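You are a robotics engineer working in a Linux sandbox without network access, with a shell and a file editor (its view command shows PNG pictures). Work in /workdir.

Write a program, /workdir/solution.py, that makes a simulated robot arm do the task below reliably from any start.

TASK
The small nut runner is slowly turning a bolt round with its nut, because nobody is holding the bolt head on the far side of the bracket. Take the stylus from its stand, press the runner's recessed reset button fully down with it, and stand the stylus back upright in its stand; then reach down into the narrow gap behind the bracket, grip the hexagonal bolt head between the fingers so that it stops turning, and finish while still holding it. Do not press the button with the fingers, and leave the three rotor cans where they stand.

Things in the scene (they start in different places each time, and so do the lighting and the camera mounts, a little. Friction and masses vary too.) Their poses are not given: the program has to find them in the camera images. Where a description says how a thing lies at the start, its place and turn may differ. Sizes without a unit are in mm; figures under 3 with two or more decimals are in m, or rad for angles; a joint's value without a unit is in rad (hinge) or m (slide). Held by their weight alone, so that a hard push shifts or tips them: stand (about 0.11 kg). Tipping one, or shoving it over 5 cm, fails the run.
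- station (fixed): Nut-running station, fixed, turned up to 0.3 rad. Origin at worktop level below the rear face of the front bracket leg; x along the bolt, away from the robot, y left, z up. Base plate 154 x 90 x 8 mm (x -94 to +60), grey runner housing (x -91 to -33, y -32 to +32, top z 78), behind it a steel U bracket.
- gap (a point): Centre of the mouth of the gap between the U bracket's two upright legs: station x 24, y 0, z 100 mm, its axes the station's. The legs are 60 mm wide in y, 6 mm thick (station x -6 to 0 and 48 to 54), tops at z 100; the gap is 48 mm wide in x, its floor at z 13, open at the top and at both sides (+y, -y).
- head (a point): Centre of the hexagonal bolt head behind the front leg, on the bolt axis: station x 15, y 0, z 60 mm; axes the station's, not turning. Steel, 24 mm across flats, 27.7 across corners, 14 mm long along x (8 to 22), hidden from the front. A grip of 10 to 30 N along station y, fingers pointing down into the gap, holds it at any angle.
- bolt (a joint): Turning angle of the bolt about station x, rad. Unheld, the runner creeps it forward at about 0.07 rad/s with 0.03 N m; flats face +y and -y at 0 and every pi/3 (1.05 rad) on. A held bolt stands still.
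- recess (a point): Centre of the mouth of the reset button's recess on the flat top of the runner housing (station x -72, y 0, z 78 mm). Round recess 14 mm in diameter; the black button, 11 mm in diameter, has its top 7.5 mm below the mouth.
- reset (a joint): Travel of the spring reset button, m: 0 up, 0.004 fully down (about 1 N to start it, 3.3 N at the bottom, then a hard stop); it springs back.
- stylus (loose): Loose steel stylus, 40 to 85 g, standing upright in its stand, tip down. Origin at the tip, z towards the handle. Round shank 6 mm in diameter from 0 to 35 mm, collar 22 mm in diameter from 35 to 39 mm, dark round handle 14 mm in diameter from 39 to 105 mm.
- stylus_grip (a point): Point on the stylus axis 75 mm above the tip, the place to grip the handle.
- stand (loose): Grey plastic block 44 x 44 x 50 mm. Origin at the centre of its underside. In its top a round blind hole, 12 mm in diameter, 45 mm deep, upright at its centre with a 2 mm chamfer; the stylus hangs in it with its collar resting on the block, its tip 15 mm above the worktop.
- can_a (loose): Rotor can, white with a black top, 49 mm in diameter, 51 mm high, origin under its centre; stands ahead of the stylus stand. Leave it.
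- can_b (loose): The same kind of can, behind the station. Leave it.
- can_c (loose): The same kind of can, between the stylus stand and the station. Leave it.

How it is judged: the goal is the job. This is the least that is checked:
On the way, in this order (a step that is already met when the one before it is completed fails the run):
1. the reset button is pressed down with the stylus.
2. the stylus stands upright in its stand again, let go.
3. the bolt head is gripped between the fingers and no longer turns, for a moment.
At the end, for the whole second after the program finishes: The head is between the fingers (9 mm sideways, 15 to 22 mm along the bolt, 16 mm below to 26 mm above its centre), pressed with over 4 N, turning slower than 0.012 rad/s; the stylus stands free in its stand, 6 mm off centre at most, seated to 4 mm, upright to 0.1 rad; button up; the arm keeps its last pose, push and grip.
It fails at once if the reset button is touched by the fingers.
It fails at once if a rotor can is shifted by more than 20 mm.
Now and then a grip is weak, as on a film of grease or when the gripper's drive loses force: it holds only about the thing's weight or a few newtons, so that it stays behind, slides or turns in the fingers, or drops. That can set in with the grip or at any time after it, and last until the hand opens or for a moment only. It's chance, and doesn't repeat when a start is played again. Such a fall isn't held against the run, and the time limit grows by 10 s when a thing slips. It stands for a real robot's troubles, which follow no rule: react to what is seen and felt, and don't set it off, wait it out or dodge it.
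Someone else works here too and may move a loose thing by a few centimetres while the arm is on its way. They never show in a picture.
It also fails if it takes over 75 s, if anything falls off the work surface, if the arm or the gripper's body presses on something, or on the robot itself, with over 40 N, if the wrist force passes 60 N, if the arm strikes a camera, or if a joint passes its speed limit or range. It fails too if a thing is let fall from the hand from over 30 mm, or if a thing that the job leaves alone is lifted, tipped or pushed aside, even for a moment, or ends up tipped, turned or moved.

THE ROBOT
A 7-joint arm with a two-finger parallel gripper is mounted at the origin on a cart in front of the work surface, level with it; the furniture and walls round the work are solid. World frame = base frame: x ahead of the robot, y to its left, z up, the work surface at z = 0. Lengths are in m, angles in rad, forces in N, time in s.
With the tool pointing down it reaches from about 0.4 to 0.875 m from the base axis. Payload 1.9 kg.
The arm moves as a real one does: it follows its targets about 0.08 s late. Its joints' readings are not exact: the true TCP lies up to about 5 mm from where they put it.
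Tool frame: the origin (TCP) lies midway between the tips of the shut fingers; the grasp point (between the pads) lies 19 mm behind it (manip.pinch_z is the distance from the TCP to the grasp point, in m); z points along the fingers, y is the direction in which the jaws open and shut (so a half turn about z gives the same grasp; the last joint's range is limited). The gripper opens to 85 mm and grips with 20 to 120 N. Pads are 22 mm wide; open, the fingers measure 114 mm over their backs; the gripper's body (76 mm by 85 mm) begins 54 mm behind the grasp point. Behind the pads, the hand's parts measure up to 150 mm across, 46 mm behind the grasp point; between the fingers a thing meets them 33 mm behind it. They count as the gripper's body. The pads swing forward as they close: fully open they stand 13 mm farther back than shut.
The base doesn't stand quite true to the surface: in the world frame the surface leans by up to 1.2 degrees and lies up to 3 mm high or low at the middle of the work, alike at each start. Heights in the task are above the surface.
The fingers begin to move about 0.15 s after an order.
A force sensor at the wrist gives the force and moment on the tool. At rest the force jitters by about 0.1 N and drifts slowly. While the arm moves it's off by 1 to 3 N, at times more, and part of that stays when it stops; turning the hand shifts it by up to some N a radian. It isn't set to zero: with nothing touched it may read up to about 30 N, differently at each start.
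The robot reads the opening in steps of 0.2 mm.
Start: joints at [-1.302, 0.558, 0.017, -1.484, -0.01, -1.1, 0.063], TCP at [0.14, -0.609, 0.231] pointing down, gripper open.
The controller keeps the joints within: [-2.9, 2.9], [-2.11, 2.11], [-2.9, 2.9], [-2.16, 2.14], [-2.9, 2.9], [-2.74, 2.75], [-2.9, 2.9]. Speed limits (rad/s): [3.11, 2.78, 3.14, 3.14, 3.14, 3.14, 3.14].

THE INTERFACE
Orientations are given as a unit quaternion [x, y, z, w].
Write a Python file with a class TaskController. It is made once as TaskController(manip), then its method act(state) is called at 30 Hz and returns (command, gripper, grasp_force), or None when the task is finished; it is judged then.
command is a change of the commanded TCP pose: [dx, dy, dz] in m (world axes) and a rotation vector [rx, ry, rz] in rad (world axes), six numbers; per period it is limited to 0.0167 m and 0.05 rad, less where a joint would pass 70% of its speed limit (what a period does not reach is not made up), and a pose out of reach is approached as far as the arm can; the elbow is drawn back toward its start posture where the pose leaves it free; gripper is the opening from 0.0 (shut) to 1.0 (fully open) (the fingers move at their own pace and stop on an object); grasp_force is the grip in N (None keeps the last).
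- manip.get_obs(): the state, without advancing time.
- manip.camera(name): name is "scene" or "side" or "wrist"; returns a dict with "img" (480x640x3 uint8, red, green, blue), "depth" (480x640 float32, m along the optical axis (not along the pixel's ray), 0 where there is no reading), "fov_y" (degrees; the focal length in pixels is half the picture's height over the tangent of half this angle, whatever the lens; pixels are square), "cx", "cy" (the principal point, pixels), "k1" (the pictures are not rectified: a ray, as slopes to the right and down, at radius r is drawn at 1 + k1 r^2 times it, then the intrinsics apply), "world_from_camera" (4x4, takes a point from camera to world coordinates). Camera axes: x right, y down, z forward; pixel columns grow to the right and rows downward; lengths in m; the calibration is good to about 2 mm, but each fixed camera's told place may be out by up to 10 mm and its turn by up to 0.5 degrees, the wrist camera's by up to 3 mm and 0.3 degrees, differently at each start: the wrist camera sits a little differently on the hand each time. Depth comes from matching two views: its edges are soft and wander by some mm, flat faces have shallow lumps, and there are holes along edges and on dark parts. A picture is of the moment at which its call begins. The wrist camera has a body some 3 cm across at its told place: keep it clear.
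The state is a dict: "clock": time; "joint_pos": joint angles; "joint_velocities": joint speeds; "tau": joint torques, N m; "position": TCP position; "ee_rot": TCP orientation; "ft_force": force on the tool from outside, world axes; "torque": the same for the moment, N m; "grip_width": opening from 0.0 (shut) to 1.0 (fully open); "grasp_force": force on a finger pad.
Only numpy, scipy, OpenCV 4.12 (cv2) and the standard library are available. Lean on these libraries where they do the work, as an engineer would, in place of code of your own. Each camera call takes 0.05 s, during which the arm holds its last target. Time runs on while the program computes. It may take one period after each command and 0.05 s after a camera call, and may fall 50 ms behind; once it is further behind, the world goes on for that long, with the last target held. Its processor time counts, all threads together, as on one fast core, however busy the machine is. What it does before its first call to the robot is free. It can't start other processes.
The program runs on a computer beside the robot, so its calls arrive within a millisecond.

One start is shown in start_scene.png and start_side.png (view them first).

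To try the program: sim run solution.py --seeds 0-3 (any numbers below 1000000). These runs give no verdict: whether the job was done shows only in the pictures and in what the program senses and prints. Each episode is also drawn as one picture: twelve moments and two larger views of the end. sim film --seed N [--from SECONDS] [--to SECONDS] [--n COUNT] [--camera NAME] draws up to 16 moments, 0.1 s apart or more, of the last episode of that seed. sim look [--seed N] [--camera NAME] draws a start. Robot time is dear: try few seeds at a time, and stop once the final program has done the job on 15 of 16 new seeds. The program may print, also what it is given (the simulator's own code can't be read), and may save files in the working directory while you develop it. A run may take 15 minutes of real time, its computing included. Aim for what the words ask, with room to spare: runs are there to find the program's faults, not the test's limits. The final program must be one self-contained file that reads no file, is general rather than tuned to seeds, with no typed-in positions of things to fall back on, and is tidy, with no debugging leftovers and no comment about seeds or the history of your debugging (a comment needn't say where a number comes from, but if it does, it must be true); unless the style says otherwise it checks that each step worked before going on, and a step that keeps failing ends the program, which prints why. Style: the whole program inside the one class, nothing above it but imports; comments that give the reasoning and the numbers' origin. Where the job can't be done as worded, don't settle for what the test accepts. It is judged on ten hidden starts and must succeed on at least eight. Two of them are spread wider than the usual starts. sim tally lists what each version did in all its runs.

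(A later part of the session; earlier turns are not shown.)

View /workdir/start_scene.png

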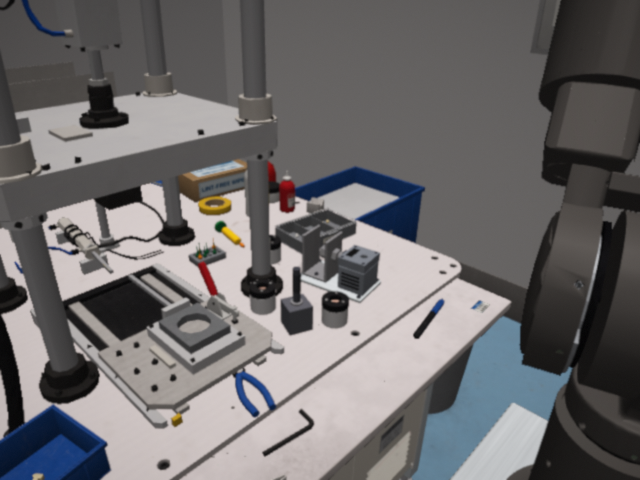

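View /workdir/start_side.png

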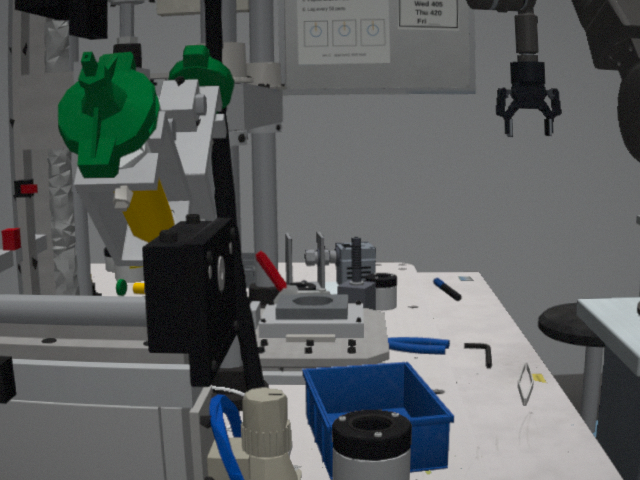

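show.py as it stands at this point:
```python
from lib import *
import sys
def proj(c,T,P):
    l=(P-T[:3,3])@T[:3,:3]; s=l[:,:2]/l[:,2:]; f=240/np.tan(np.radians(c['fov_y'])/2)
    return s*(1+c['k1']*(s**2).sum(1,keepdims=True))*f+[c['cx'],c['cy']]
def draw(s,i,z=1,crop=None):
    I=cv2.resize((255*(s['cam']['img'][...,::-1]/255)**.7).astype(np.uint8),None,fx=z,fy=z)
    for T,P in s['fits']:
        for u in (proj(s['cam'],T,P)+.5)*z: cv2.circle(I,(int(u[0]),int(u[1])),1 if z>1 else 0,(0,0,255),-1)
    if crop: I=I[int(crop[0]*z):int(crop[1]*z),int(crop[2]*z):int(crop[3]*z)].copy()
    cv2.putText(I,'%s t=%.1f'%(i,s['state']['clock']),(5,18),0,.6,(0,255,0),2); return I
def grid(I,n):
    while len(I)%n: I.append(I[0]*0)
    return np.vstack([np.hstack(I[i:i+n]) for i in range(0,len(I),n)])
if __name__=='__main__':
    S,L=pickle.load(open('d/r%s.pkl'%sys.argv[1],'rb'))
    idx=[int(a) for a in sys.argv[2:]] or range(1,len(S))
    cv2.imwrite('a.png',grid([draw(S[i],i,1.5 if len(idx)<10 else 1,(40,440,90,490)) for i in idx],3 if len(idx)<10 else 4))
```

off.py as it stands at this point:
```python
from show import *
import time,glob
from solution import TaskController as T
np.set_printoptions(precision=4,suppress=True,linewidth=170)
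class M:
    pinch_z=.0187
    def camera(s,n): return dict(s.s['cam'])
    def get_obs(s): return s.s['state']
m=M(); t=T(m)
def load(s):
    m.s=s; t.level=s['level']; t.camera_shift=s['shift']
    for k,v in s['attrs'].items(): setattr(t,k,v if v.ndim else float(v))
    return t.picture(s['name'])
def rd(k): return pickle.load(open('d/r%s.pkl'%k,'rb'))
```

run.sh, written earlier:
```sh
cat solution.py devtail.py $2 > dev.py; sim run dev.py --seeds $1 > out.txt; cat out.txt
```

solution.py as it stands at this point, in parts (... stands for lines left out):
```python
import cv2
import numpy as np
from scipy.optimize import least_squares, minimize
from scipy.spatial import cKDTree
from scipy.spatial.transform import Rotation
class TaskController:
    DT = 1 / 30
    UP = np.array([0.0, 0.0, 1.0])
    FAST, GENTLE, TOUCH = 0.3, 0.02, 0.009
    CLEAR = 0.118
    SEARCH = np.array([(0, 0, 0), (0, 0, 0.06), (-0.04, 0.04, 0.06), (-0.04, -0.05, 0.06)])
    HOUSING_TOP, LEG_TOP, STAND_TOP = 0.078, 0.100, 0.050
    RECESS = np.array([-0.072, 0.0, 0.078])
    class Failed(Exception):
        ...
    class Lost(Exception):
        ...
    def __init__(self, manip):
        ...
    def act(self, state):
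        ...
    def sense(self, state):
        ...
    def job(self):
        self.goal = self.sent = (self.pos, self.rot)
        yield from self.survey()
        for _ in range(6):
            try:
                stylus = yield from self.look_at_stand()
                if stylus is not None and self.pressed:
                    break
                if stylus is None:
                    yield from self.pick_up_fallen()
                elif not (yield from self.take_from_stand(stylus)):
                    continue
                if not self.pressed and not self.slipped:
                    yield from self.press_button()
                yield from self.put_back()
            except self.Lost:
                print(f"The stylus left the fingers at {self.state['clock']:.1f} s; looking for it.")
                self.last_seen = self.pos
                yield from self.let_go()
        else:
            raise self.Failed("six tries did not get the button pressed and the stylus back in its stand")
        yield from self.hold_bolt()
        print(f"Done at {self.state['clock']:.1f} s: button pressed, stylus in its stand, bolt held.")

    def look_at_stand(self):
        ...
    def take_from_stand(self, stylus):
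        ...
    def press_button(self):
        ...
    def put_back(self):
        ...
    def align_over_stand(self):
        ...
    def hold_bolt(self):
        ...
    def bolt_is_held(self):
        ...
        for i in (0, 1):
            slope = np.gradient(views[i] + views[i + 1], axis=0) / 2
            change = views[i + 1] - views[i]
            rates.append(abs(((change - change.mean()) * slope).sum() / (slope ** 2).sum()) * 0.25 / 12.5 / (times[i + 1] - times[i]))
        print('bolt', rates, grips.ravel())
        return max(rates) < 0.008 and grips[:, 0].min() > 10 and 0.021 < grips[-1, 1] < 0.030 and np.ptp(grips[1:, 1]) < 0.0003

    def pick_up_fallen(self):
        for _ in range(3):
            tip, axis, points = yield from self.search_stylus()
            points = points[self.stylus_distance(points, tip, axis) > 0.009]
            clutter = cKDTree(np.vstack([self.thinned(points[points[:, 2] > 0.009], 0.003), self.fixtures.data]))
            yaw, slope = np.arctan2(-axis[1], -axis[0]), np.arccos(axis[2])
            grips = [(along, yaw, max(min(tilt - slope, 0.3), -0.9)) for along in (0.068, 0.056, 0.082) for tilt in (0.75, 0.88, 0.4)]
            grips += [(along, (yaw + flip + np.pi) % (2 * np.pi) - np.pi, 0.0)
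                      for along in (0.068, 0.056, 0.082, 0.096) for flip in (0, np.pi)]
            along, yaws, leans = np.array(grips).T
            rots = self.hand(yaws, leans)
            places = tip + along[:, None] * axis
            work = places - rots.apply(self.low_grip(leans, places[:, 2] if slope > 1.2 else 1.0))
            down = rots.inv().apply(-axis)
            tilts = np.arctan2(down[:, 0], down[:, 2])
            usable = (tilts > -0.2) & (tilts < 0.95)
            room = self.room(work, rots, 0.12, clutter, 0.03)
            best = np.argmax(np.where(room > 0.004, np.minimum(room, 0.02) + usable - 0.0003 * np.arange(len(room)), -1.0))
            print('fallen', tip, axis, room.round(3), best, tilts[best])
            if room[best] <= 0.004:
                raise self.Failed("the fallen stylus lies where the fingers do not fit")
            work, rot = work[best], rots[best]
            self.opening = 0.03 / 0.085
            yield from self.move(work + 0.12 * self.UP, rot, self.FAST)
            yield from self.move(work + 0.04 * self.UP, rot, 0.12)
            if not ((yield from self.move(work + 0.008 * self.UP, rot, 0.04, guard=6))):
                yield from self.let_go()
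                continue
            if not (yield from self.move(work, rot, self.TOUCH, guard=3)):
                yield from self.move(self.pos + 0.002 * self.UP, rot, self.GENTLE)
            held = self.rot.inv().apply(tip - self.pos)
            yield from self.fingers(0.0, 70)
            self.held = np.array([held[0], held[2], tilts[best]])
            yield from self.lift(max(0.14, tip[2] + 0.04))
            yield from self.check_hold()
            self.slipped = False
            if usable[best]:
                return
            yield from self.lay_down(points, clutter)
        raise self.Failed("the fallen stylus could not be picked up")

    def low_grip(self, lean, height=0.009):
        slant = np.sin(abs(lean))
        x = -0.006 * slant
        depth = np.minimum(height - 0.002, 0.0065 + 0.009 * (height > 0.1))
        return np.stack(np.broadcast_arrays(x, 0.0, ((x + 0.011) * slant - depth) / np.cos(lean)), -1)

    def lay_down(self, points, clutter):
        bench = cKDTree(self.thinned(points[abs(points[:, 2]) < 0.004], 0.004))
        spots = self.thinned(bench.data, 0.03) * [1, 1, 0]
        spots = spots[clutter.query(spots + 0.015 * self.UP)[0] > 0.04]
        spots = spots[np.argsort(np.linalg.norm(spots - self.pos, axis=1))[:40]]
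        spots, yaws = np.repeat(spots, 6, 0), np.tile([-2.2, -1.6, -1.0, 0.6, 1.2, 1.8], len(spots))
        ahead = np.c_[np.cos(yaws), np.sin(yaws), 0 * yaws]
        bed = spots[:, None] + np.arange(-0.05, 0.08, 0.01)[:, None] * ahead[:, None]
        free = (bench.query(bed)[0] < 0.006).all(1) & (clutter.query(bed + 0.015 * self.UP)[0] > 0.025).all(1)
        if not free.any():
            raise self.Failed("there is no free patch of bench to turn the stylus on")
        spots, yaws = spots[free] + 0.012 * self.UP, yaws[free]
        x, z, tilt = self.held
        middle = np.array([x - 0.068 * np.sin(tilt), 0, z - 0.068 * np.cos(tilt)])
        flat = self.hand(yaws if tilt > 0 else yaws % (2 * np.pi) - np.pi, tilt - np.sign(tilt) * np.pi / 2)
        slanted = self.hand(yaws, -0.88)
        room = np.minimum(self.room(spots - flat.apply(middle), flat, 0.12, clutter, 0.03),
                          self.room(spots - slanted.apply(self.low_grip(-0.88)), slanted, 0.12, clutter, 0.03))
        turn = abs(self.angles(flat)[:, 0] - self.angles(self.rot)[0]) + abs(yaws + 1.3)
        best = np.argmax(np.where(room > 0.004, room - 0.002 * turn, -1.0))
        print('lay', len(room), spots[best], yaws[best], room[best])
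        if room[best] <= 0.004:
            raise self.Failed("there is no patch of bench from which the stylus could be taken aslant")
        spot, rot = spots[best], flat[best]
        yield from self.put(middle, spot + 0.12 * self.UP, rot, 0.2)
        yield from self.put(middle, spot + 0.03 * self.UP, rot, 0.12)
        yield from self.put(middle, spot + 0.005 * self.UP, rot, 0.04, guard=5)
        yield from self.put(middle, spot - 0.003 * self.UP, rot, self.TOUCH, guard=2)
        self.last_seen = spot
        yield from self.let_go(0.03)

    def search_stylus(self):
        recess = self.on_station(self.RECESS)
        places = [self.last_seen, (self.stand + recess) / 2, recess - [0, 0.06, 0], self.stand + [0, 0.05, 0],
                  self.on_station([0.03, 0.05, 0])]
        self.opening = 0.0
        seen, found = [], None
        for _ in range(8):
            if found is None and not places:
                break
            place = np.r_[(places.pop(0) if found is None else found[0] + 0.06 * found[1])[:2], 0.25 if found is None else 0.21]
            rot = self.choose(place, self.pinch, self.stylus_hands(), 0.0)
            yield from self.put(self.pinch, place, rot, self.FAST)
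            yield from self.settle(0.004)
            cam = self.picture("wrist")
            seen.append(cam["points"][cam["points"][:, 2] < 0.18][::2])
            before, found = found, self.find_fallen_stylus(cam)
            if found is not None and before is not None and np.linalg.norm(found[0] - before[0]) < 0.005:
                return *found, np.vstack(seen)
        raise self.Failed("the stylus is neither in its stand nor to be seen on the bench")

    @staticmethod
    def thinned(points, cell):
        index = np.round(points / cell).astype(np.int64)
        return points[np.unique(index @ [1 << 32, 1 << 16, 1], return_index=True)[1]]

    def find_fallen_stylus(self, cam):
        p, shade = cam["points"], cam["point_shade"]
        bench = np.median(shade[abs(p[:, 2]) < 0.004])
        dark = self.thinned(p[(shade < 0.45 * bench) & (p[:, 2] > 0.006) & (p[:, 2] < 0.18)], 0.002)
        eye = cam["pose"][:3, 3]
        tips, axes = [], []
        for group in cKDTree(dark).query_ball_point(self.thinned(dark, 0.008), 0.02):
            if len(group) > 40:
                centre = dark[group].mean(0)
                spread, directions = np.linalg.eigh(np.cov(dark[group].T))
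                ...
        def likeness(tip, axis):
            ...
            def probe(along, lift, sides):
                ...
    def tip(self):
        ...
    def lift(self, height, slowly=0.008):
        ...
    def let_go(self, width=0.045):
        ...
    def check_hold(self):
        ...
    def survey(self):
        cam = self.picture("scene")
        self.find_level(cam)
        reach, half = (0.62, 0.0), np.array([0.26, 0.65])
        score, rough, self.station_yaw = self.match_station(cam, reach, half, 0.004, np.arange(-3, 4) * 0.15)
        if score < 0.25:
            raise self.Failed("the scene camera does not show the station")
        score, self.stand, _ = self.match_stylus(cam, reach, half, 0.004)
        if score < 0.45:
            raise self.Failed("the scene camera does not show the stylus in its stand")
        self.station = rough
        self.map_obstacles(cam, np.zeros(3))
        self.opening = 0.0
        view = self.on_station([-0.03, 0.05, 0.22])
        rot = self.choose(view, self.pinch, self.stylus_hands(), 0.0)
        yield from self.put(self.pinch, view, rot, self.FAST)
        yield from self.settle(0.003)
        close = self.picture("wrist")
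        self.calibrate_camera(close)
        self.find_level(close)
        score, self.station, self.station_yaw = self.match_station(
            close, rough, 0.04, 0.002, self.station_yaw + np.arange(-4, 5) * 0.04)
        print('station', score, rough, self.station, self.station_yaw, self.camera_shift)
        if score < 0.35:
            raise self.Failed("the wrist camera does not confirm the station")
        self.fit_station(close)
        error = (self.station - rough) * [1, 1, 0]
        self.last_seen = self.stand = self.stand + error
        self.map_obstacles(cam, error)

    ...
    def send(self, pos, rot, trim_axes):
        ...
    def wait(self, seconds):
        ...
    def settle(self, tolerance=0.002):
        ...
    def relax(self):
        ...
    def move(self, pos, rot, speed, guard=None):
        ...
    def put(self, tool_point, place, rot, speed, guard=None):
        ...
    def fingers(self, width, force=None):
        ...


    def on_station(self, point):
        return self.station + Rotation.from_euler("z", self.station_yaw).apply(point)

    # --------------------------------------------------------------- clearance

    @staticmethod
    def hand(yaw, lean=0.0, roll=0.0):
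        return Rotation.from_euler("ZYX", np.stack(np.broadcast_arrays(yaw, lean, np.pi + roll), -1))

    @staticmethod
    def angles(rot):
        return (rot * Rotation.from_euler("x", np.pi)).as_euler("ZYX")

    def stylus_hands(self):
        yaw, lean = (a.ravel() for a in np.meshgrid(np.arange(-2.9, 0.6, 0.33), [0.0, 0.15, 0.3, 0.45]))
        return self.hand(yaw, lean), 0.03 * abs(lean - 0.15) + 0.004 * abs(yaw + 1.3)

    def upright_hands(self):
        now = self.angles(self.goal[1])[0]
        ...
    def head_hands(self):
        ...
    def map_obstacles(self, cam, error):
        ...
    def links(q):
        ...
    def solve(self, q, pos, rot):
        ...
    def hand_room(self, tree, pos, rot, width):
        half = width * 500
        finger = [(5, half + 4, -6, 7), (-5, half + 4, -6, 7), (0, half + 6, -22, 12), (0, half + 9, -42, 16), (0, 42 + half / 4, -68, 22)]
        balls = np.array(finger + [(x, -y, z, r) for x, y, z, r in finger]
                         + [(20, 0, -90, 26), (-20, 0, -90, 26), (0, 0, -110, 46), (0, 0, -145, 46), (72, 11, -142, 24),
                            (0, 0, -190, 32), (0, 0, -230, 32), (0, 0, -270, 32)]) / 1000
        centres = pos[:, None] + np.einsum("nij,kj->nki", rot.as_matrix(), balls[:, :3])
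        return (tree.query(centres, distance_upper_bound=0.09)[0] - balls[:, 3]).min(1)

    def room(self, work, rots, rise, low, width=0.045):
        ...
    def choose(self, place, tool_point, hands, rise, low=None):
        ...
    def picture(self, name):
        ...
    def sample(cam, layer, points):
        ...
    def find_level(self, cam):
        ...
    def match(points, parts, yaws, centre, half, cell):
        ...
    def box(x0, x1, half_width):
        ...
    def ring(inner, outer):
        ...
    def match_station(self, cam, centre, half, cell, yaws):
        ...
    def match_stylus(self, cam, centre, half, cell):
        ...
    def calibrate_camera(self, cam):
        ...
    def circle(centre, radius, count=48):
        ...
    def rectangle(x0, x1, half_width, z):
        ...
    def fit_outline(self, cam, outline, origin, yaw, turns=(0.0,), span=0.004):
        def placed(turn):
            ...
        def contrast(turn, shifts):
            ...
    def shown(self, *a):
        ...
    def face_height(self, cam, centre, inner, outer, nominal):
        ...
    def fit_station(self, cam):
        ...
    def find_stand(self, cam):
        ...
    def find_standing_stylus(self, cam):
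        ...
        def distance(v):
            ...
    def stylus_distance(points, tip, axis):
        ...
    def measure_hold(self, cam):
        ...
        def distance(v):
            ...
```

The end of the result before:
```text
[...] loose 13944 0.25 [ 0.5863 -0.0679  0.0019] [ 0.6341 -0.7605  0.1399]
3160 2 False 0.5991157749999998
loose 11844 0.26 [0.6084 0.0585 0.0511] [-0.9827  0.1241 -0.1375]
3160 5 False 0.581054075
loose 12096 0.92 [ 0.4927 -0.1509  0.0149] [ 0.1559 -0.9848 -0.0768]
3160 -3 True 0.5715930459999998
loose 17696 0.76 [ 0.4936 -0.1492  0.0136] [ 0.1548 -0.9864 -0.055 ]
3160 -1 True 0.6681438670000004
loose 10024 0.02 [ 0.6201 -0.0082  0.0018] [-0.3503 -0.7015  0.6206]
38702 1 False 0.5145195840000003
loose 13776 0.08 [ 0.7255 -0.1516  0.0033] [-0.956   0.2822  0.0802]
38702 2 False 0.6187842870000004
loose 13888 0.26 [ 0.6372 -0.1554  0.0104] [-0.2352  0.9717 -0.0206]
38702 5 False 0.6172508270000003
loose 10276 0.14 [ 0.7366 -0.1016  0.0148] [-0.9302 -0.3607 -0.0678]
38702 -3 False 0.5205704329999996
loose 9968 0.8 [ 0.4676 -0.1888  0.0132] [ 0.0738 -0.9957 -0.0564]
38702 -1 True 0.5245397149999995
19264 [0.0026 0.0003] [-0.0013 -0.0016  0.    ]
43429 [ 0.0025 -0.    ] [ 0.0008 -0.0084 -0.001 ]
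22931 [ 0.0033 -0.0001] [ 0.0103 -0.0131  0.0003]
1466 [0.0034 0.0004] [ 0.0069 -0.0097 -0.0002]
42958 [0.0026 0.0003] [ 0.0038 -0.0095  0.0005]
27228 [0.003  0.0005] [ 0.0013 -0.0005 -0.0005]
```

```bash
cd /workdir; cat > drop2.py <<'E'

_B2=TaskController
class TaskController(_B2):
    def act(s,st):
        r=_B2.act(s,st)
        if r is None: return r
        if s.held is not None and not hasattr(s,'_t'):
            s._t=st['clock']+TIMES[int(s._id)%len(TIMES)]; print('DROP at',s._t)
        if hasattr(s,'_t') and s._t<st['clock']<s._t+.6: return r[0],.3,r[2]
        return r
E
(cat drop2.py; echo "TIMES=[2.6,4.0,2.4,9.6]") > tmp.py; sh run.sh 1-4 tmp.py | grep -vE "pic |stand |standing|station"
```

```text
seed 1: ran (42.63 s, 0.33 s of it while the program computed)
  peaks (forces smoothed over 0.04 s; joint_speed as a share of its limit): {'wrist_N': 19.84, 'joint_speed': 0.34}
  printed:
    ID 12542
    choose [-1.25  0.15 -0.  ] 0.035
    choose [-1.25  0.15 -0.  ] 0.035
    choose [-1.25  0.15 -0.  ] 0.035
    DROP at 9.316699999999999
    held [0.0183 0.1002 0.1503] 0.958974358974359 0.009607786885245903 48.78424286842346
    SLIP
    choose [-1.25  0.15  0.  ] 0.035
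    The stylus left the fingers at 10.2 s; looking for it.
    choose [-1.25  0.15 -0.  ] 0.035
    choose [-1.25  0.15 -0.  ] 0.035
    held [0.011  0.0589 0.1443] 0.9680851063829787 0.012745023419203746 48.626795411109924
    choose [-1.25  0.14  0.  ] 0.035
    held [0.011  0.0591 0.1452] 0.9615384615384616 0.012745023419203746 48.6222767829895
    held [0.011  0.0589 0.1442] 0.8488664987405542 0.012745023419203746 48.63324701786041
    held [0.0113 0.059  0.1485] 0.7671957671957672 0.012745023419203746 49.764583110809326
    press False 12.476968303480396 0.012564482955547886
    choose [-1.25  0.15  0.  ] 0.035
    held [0.0113 0.059  0.1478] 0.9787798408488063 0.012745023419203746 48.64941358566284
    choose [-1.25  0.15  0.  ] 0.035
    held [0.0111 0.0589 0.1457] 0.8407310704960835 0.012745023419203746 48.684178590774536
    held [0.011  0.0591 0.1433] 0.7887700534759359 0.012745023419203746 48.68471682071686
    held [0.0119 0.0588 0.1564] 0.7393617021276596 0.012745023419203746 50.61326622962952
    seat True 0.03545661018725742
    choose [-1.25  0.15 -0.  ] 0.035
    choose [0.28 0.   0.15] 0.035
    bolt [np.float32(0.001904013), np.float32(0.0006802394)] [30.6842  0.0261 30.8298  0.0261 30.8838  0.0261]
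    Done at 41.3 s: button pressed, stylus in its stand, bolt held.
seed 2: ran (17.91 s, 0.86 s of it while the program computed)
  peaks (forces smoothed over 0.04 s; joint_speed as a share of its limit): {'wrist_N': 7.4, 'joint_speed': 0.27}
  printed:
    ID 3160
    choose [-1.25  0.15 -0.  ] 0.035
    choose [-1.58  0.15 -0.  ] 0.035
    choose [-1.25  0.15 -0.  ] 0.035
    DROP at 10.6667
    held [0.0115 0.058  0.139 ] 0.964824120603015 0.012745023419203746 48.628538846969604
    choose [-1.25  0.14  0.  ] 0.035
    The stylus left the fingers at 11.6 s; looking for it.
    choose [-1.25  0.15 -0.  ] 0.035
    choose [-1.25  0.15 -0.  ] 0.035
    loose 11928 1.0 [ 0.5459 -0.1449  0.0126] [-0.2461 -0.9679 -0.0511]
    choose [-1.25  0.15 -0.  ] 0.035
    loose 10220 0.98 [ 0.5456 -0.1439  0.0143] [-0.2372 -0.9685 -0.0762]
    fallen [ 0.5456 -0.1439  0.0143] [-0.2372 -0.9685 -0.0762] [-0.074 -0.038 -0.075 -0.064 -0.037 -0.065 -0.115 -0.077 -0.116 -0.113 -0.113 -0.129 -0.129 -0.072 -0.072 -0.05  -0.042] 0 0.75
    Stopped at 16.3 s: the fallen stylus lies where the fingers do not fit
seed 3: ran (17.57 s, 0.95 s of it while the program computed)
  peaks (forces smoothed over 0.04 s; joint_speed as a share of its limit): {'wrist_N': 4.21, 'joint_speed': 0.26}
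  printed:
    ID 38702
    choose [-1.25  0.15 -0.  ] 0.035
    choose [-1.58  0.15 -0.  ] 0.035
    choose [-1.25  0.15 -0.  ] 0.035
    DROP at 10.375
    held [0.0119 0.0573 0.1492] 0.968421052631579 0.012745023419203746 48.63281786441803
    choose [-1.25  0.15  0.  ] 0.035
    The stylus left the fingers at 11.3 s; looking for it.
    choose [-1.25  0.15 -0.  ] 0.035
    choose [-1.25  0.15 -0.  ] 0.035
    loose 13300 0.74 [ 0.4767 -0.0621  0.0137] [ 0.4689 -0.8804 -0.071 ]
    choose [-1.25  0.15 -0.  ] 0.035
    loose 14868 0.92 [ 0.4743 -0.0611  0.0131] [ 0.4963 -0.8662 -0.0577]
    fallen [ 0.4743 -0.0611  0.0131] [ 0.4963 -0.8662 -0.0577] [-0.037 -0.048 -0.034 -0.056 -0.057 -0.057 -0.002 -0.021  0.002 -0.117 -0.117 -0.125 -0.125 -0.113 -0.113 -0.095 -0.095] 0 0.7499999999999999
    Stopped at 15.8 s: the fallen stylus lies where the fingers do not fit
seed 4: ran (16.97 s, 0.82 s of it while the program computed)
  peaks (forces smoothed over 0.04 s; joint_speed as a share of its limit): {'wrist_N': 3.87, 'joint_speed': 0.24}
  printed:
    ID 95894
    choose [-1.25  0.15 -0.  ] 0.035
    choose [-1.58  0.15 -0.  ] 0.035
    choose [-1.58  0.15 -0.  ] 0.035
    DROP at 10.3
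    held [0.0116 0.0584 0.1474] 0.9451697127937336 0.012745023419203746 48.63246202468872
    choose [-1.58  0.15 -0.  ] 0.035
    The stylus left the fingers at 11.2 s; looking for it.
    choose [-1.58  0.15 -0.  ] 0.035
    choose [-1.25  0.15 -0.  ] 0.035
    loose 13216 0.96 [ 0.4615 -0.1815  0.013 ] [-0.1422 -0.9884 -0.0529]
    choose [-1.25  0.15 -0.  ] 0.035
    loose 8316 0.96 [ 0.4658 -0.1806  0.0131] [-0.201  -0.978  -0.0557]
    fallen [ 0.4657 -0.1811  0.0131] [-0.201  -0.978  -0.0557] [-0.082 -0.07  -0.082 -0.081 -0.068 -0.082 -0.063 -0.069 -0.06  -0.123 -0.123 -0.121 -0.121 -0.081 -0.081 -0.059 -0.059] 0 0.75
    Stopped at 15.4 s: the fallen stylus lies where the fingers do not fit
seed 1 drawn, picture: /workdir/pics/film_40_1.png
seed 2 drawn, picture: /workdir/pics/film_40_2.png
seed 3 drawn, picture: /workdir/pics/film_40_3.png
seed 4 drawn, picture: /workdir/pics/film_40_4.png
4 run
```

```bash
cd /workdir; python3 -c "
from show import *
I=[]
for k in (3160,38702,95894):
    S,L=pickle.load(open('d/r%d.pkl'%k,'rb')); I+=[draw(S[-1],k),cv2.resize(top(S[-1]['cam'],.38,.68,-.38,.07,.001,.1,2,.18)[:,450:],(640,480))]
cv2.imwrite('a.png',grid(I,2))"
```

View /workdir/a.png

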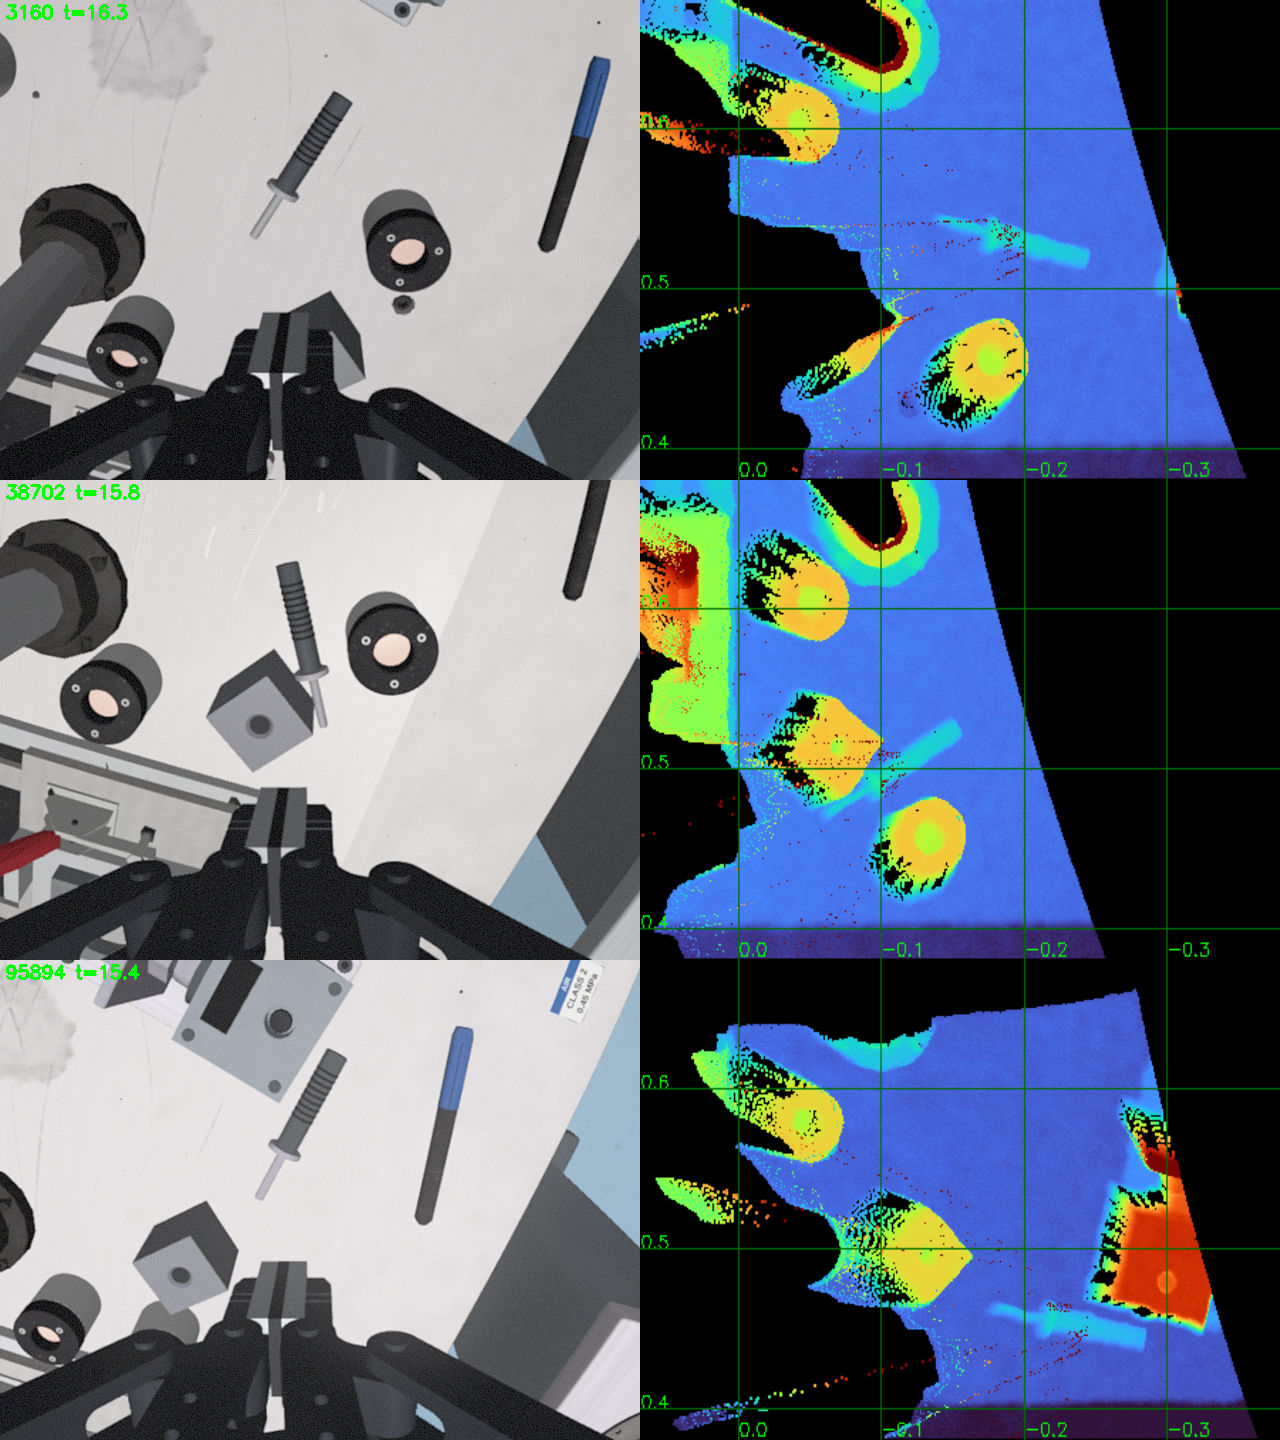

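```bash
cd /workdir; python3 - <<'E'
import re
s=open('solution.py').read()
def rep(name,new):
    global s
    m=re.search(r'(    @staticmethod\n)?    def %s\(.*?(?=\n    (def |@static|@prop|# ---)|\Z)'%name,s,re.S)
    s=s[:m.start()]+new.strip('\n')+'\n'+s[m.end():]
s=s.replace('''(0, half + 6, -22, 12), (0, half + 9, -42, 16), (0, 42 + half / 4, -68, 22)]''','''(0, half + 5, -22, 12), (0, half + 8, -40, 15),
                  (0, half + 18, -56, 15), (0, half / 2 + 37, -76, 15), (0, 54, -98, 16), (0, half, -68, 21)]''')
s=s.replace('''seen.append(cam["points"][cam["points"][:, 2] < 0.18][::2])''','''seen.append(self.solid_points(cam))''')
s=s.replace('''    @staticmethod
    def thinned''','''    @staticmethod
    def solid_points(cam):
        depth, valid = cam["depth"], cam["depth"] > 0
        spread = cv2.dilate(depth, np.ones((3, 3))) - cv2.erode(np.where(valid, depth, 9), np.ones((3, 3)))
        near_hand = cv2.dilate((valid & (depth < 0.17)).astype(np.uint8), np.ones((25, 25)))
        return cam["points"][((spread < 0.012) & (near_hand == 0))[valid]][::2]

    @staticmethod
    def thinned''')
rep('pick_up_fallen','''
    def pick_up_fallen(self):
        for _ in range(4):
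            tip, axis, points = yield from self.search_stylus()
            points = points[self.stylus_distance(points, tip, axis) > 0.009]
            clutter = cKDTree(np.vstack([self.thinned(points[points[:, 2] > 0.009], 0.003), self.fixtures.data]))
            work, rot, tilt, usable = self.plan_pick_up(tip, axis, clutter)
            self.opening = 0.026 / 0.085
            yield from self.move(work + 0.12 * self.UP, rot, self.FAST)
            yield from self.move(work + 0.04 * self.UP, rot, 0.12)
            if not (yield from self.move(work + 0.016 * self.UP, rot, 0.04, guard=6)):
                yield from self.let_go(0.026)
                continue
            if not (yield from self.move(work, rot, self.TOUCH, guard=3)):
                yield from self.move(self.pos + 0.0015 * self.UP, rot, self.GENTLE)
            held = self.rot.inv().apply(tip - self.pos)
            yield from self.fingers(0.0, 70)
            self.held = np.array([held[0], held[2], tilt])
            yield from self.lift(max(0.14, tip[2] + 0.04))
            yield from self.check_hold()
            self.slipped = False
            if usable:
                return
            yield from self.lay_down(points, clutter)
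        raise self.Failed("the fallen stylus could not be picked up")

    def plan_pick_up(self, tip, axis, clutter):
        yaw, slope = np.arctan2(-axis[1], -axis[0]), np.arccos(axis[2])
        spots = (0.068, 0.058, 0.080, 0.094)
        grips = [(along, yaw, np.clip(tilt - slope, -0.9, 0.3), 0.0) for along in spots for tilt in (0.75, 0.88, 0.4)]
        grips += [(along, (yaw + flip + np.pi) % (2 * np.pi) - np.pi, 0.0, roll)
                  for roll in (0.0, -0.15, 0.15, -0.28, 0.28) for along in spots + (0.053,) for flip in (0, np.pi)]
        along, yaws, leans, rolls = np.array(grips).T
        rots = self.hand(yaws, leans, rolls)
        places = tip + along[:, None] * axis
        work = places - rots.apply(self.low_grip(leans, places[:, 2] - 0.016 * abs(rolls)))
        down = rots.inv().apply(-axis)
        tilts = np.arctan2(down[:, 0], down[:, 2])
        usable = (tilts > -0.2) & (tilts < 0.95)
        room = self.room(work, rots, 0.12, clutter, 0.026)
        merit = np.minimum(room, 0.02) + usable - 0.04 * abs(rolls) - 0.0001 * np.arange(len(room))
        best = np.argmax(np.where(room > 0.004, merit, -1.0))
        print('fallen', tip, axis, room.round(3), grips[best], tilts[best])
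        if room[best] <= 0.004:
            raise self.Failed("the fallen stylus lies where the fingers do not fit")
        return work[best], rots[best], tilts[best], usable[best]
''')
s=s.replace("clutter, 0.03)","clutter, 0.026)").replace("self.let_go(0.03)","self.let_go(0.026)")
open('solution.py','w').write(s)
E
python3 -c "
from off import *
from scipy.spatial import cKDTree
for k in (3160,38702,95894):
    S,L=rd(k); c=load(S[0]); t.station=S[-1]['attrs']['station']; t.station_yaw=float(S[-1]['attrs']['station_yaw']); t.goal=t.sent=(t.pos,t.rot); t.find_level(c); t.map_obstacles(c,S[2]['attrs']['station']*0)
    pts=np.vstack([t.solid_points(load(s)) for s in S[-2:]]); c=load(S[-1]); t.goal=(t.pos,t.rot)
    tip,axis=t.find_fallen_stylus(c); pts=pts[t.stylus_distance(pts,tip,axis)>.009]
    cl=cKDTree(np.vstack([t.thinned(pts[pts[:,2]>.009],.003),t.fixtures.data]))
    try: t.plan_pick_up(tip,axis,cl)
    except t.Failed as e: print(e)
"
```

```text
loose 10220 0.98 [ 0.5456 -0.1439  0.0143] [-0.2372 -0.9685 -0.0762]
fallen [ 0.5456 -0.1439  0.0143] [-0.2372 -0.9685 -0.0762] [-0.074 -0.038 -0.075 -0.066 -0.015 -0.067 -0.109 -0.072 -0.109 -0.134 -0.103 -0.134  0.003  0.012  0.001  0.01   0.007  0.016  0.01   0.022 -0.     0.01  -0.001 -0.024
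 -0.002 -0.031  0.    -0.015  0.003 -0.004 -0.002 -0.034 -0.024  0.005 -0.031 -0.002 -0.015  0.02  -0.004  0.035 -0.034  0.    -0.016 -0.038 -0.023 -0.045 -0.005 -0.029
 -0.003 -0.017 -0.018 -0.046 -0.038 -0.016 -0.045 -0.023 -0.029  0.005 -0.017  0.028 -0.046 -0.018] (0.094, np.float64(-1.8109690351876253), 0.0, 0.0) -1.6470583230376385
loose 14868 0.92 [ 0.4743 -0.0611  0.0131] [ 0.4963 -0.8662 -0.0577]
fallen [ 0.4743 -0.0611  0.0131] [ 0.4963 -0.8662 -0.0577] [ 0.006  0.004  0.006 -0.016 -0.017 -0.016  0.022  0.021  0.023  0.035  0.035  0.035 -0.02  -0.02  -0.037 -0.037 -0.011 -0.011  0.017  0.021 -0.042 -0.042 -0.032 -0.006
 -0.041 -0.028 -0.025  0.01   0.008  0.003 -0.039 -0.039 -0.006 -0.032 -0.028 -0.041  0.01  -0.025  0.003  0.008 -0.039 -0.039 -1.    -0.013 -1.    -0.027 -1.    -0.021
 -1.    -0.027 -1.    -0.038 -0.013 -0.041 -0.027 -0.031 -0.021 -0.037 -0.027  0.    -0.038 -0.034] (0.08, np.float64(2.091096670846434), np.float64(-0.8785087666776161), 0.0) 0.7499999999999999
loose 8316 0.96 [ 0.4658 -0.1806  0.0131] [-0.201  -0.978  -0.0557]
fallen [ 0.4657 -0.1811  0.0131] [-0.201  -0.978  -0.0557] [-0.082 -0.07  -0.082 -0.081 -0.069 -1.    -0.067 -0.071 -0.064 -0.046 -0.05  -0.046 -0.024 -0.024 -0.005 -0.005 -0.044 -0.044 -0.041 -0.041 -0.001 -0.001 -0.01  -0.029
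 -1.    -0.026 -0.037 -0.057 -0.037 -0.055 -1.    -0.021 -0.029 -0.01  -0.026 -1.    -0.057 -0.037 -0.055 -0.037 -0.021 -1.    -1.    -0.041 -1.    -0.032 -1.    -0.059
 -1.    -0.052 -1.    -0.027 -0.041 -1.    -0.032 -1.    -0.059 -1.    -0.052 -1.    -0.027 -1.   ] (0.068, np.float64(1.3681270055414227), np.float64(-0.8764782918781608), 0.0) 0.75
the fallen stylus lies where the fingers do not fit
```

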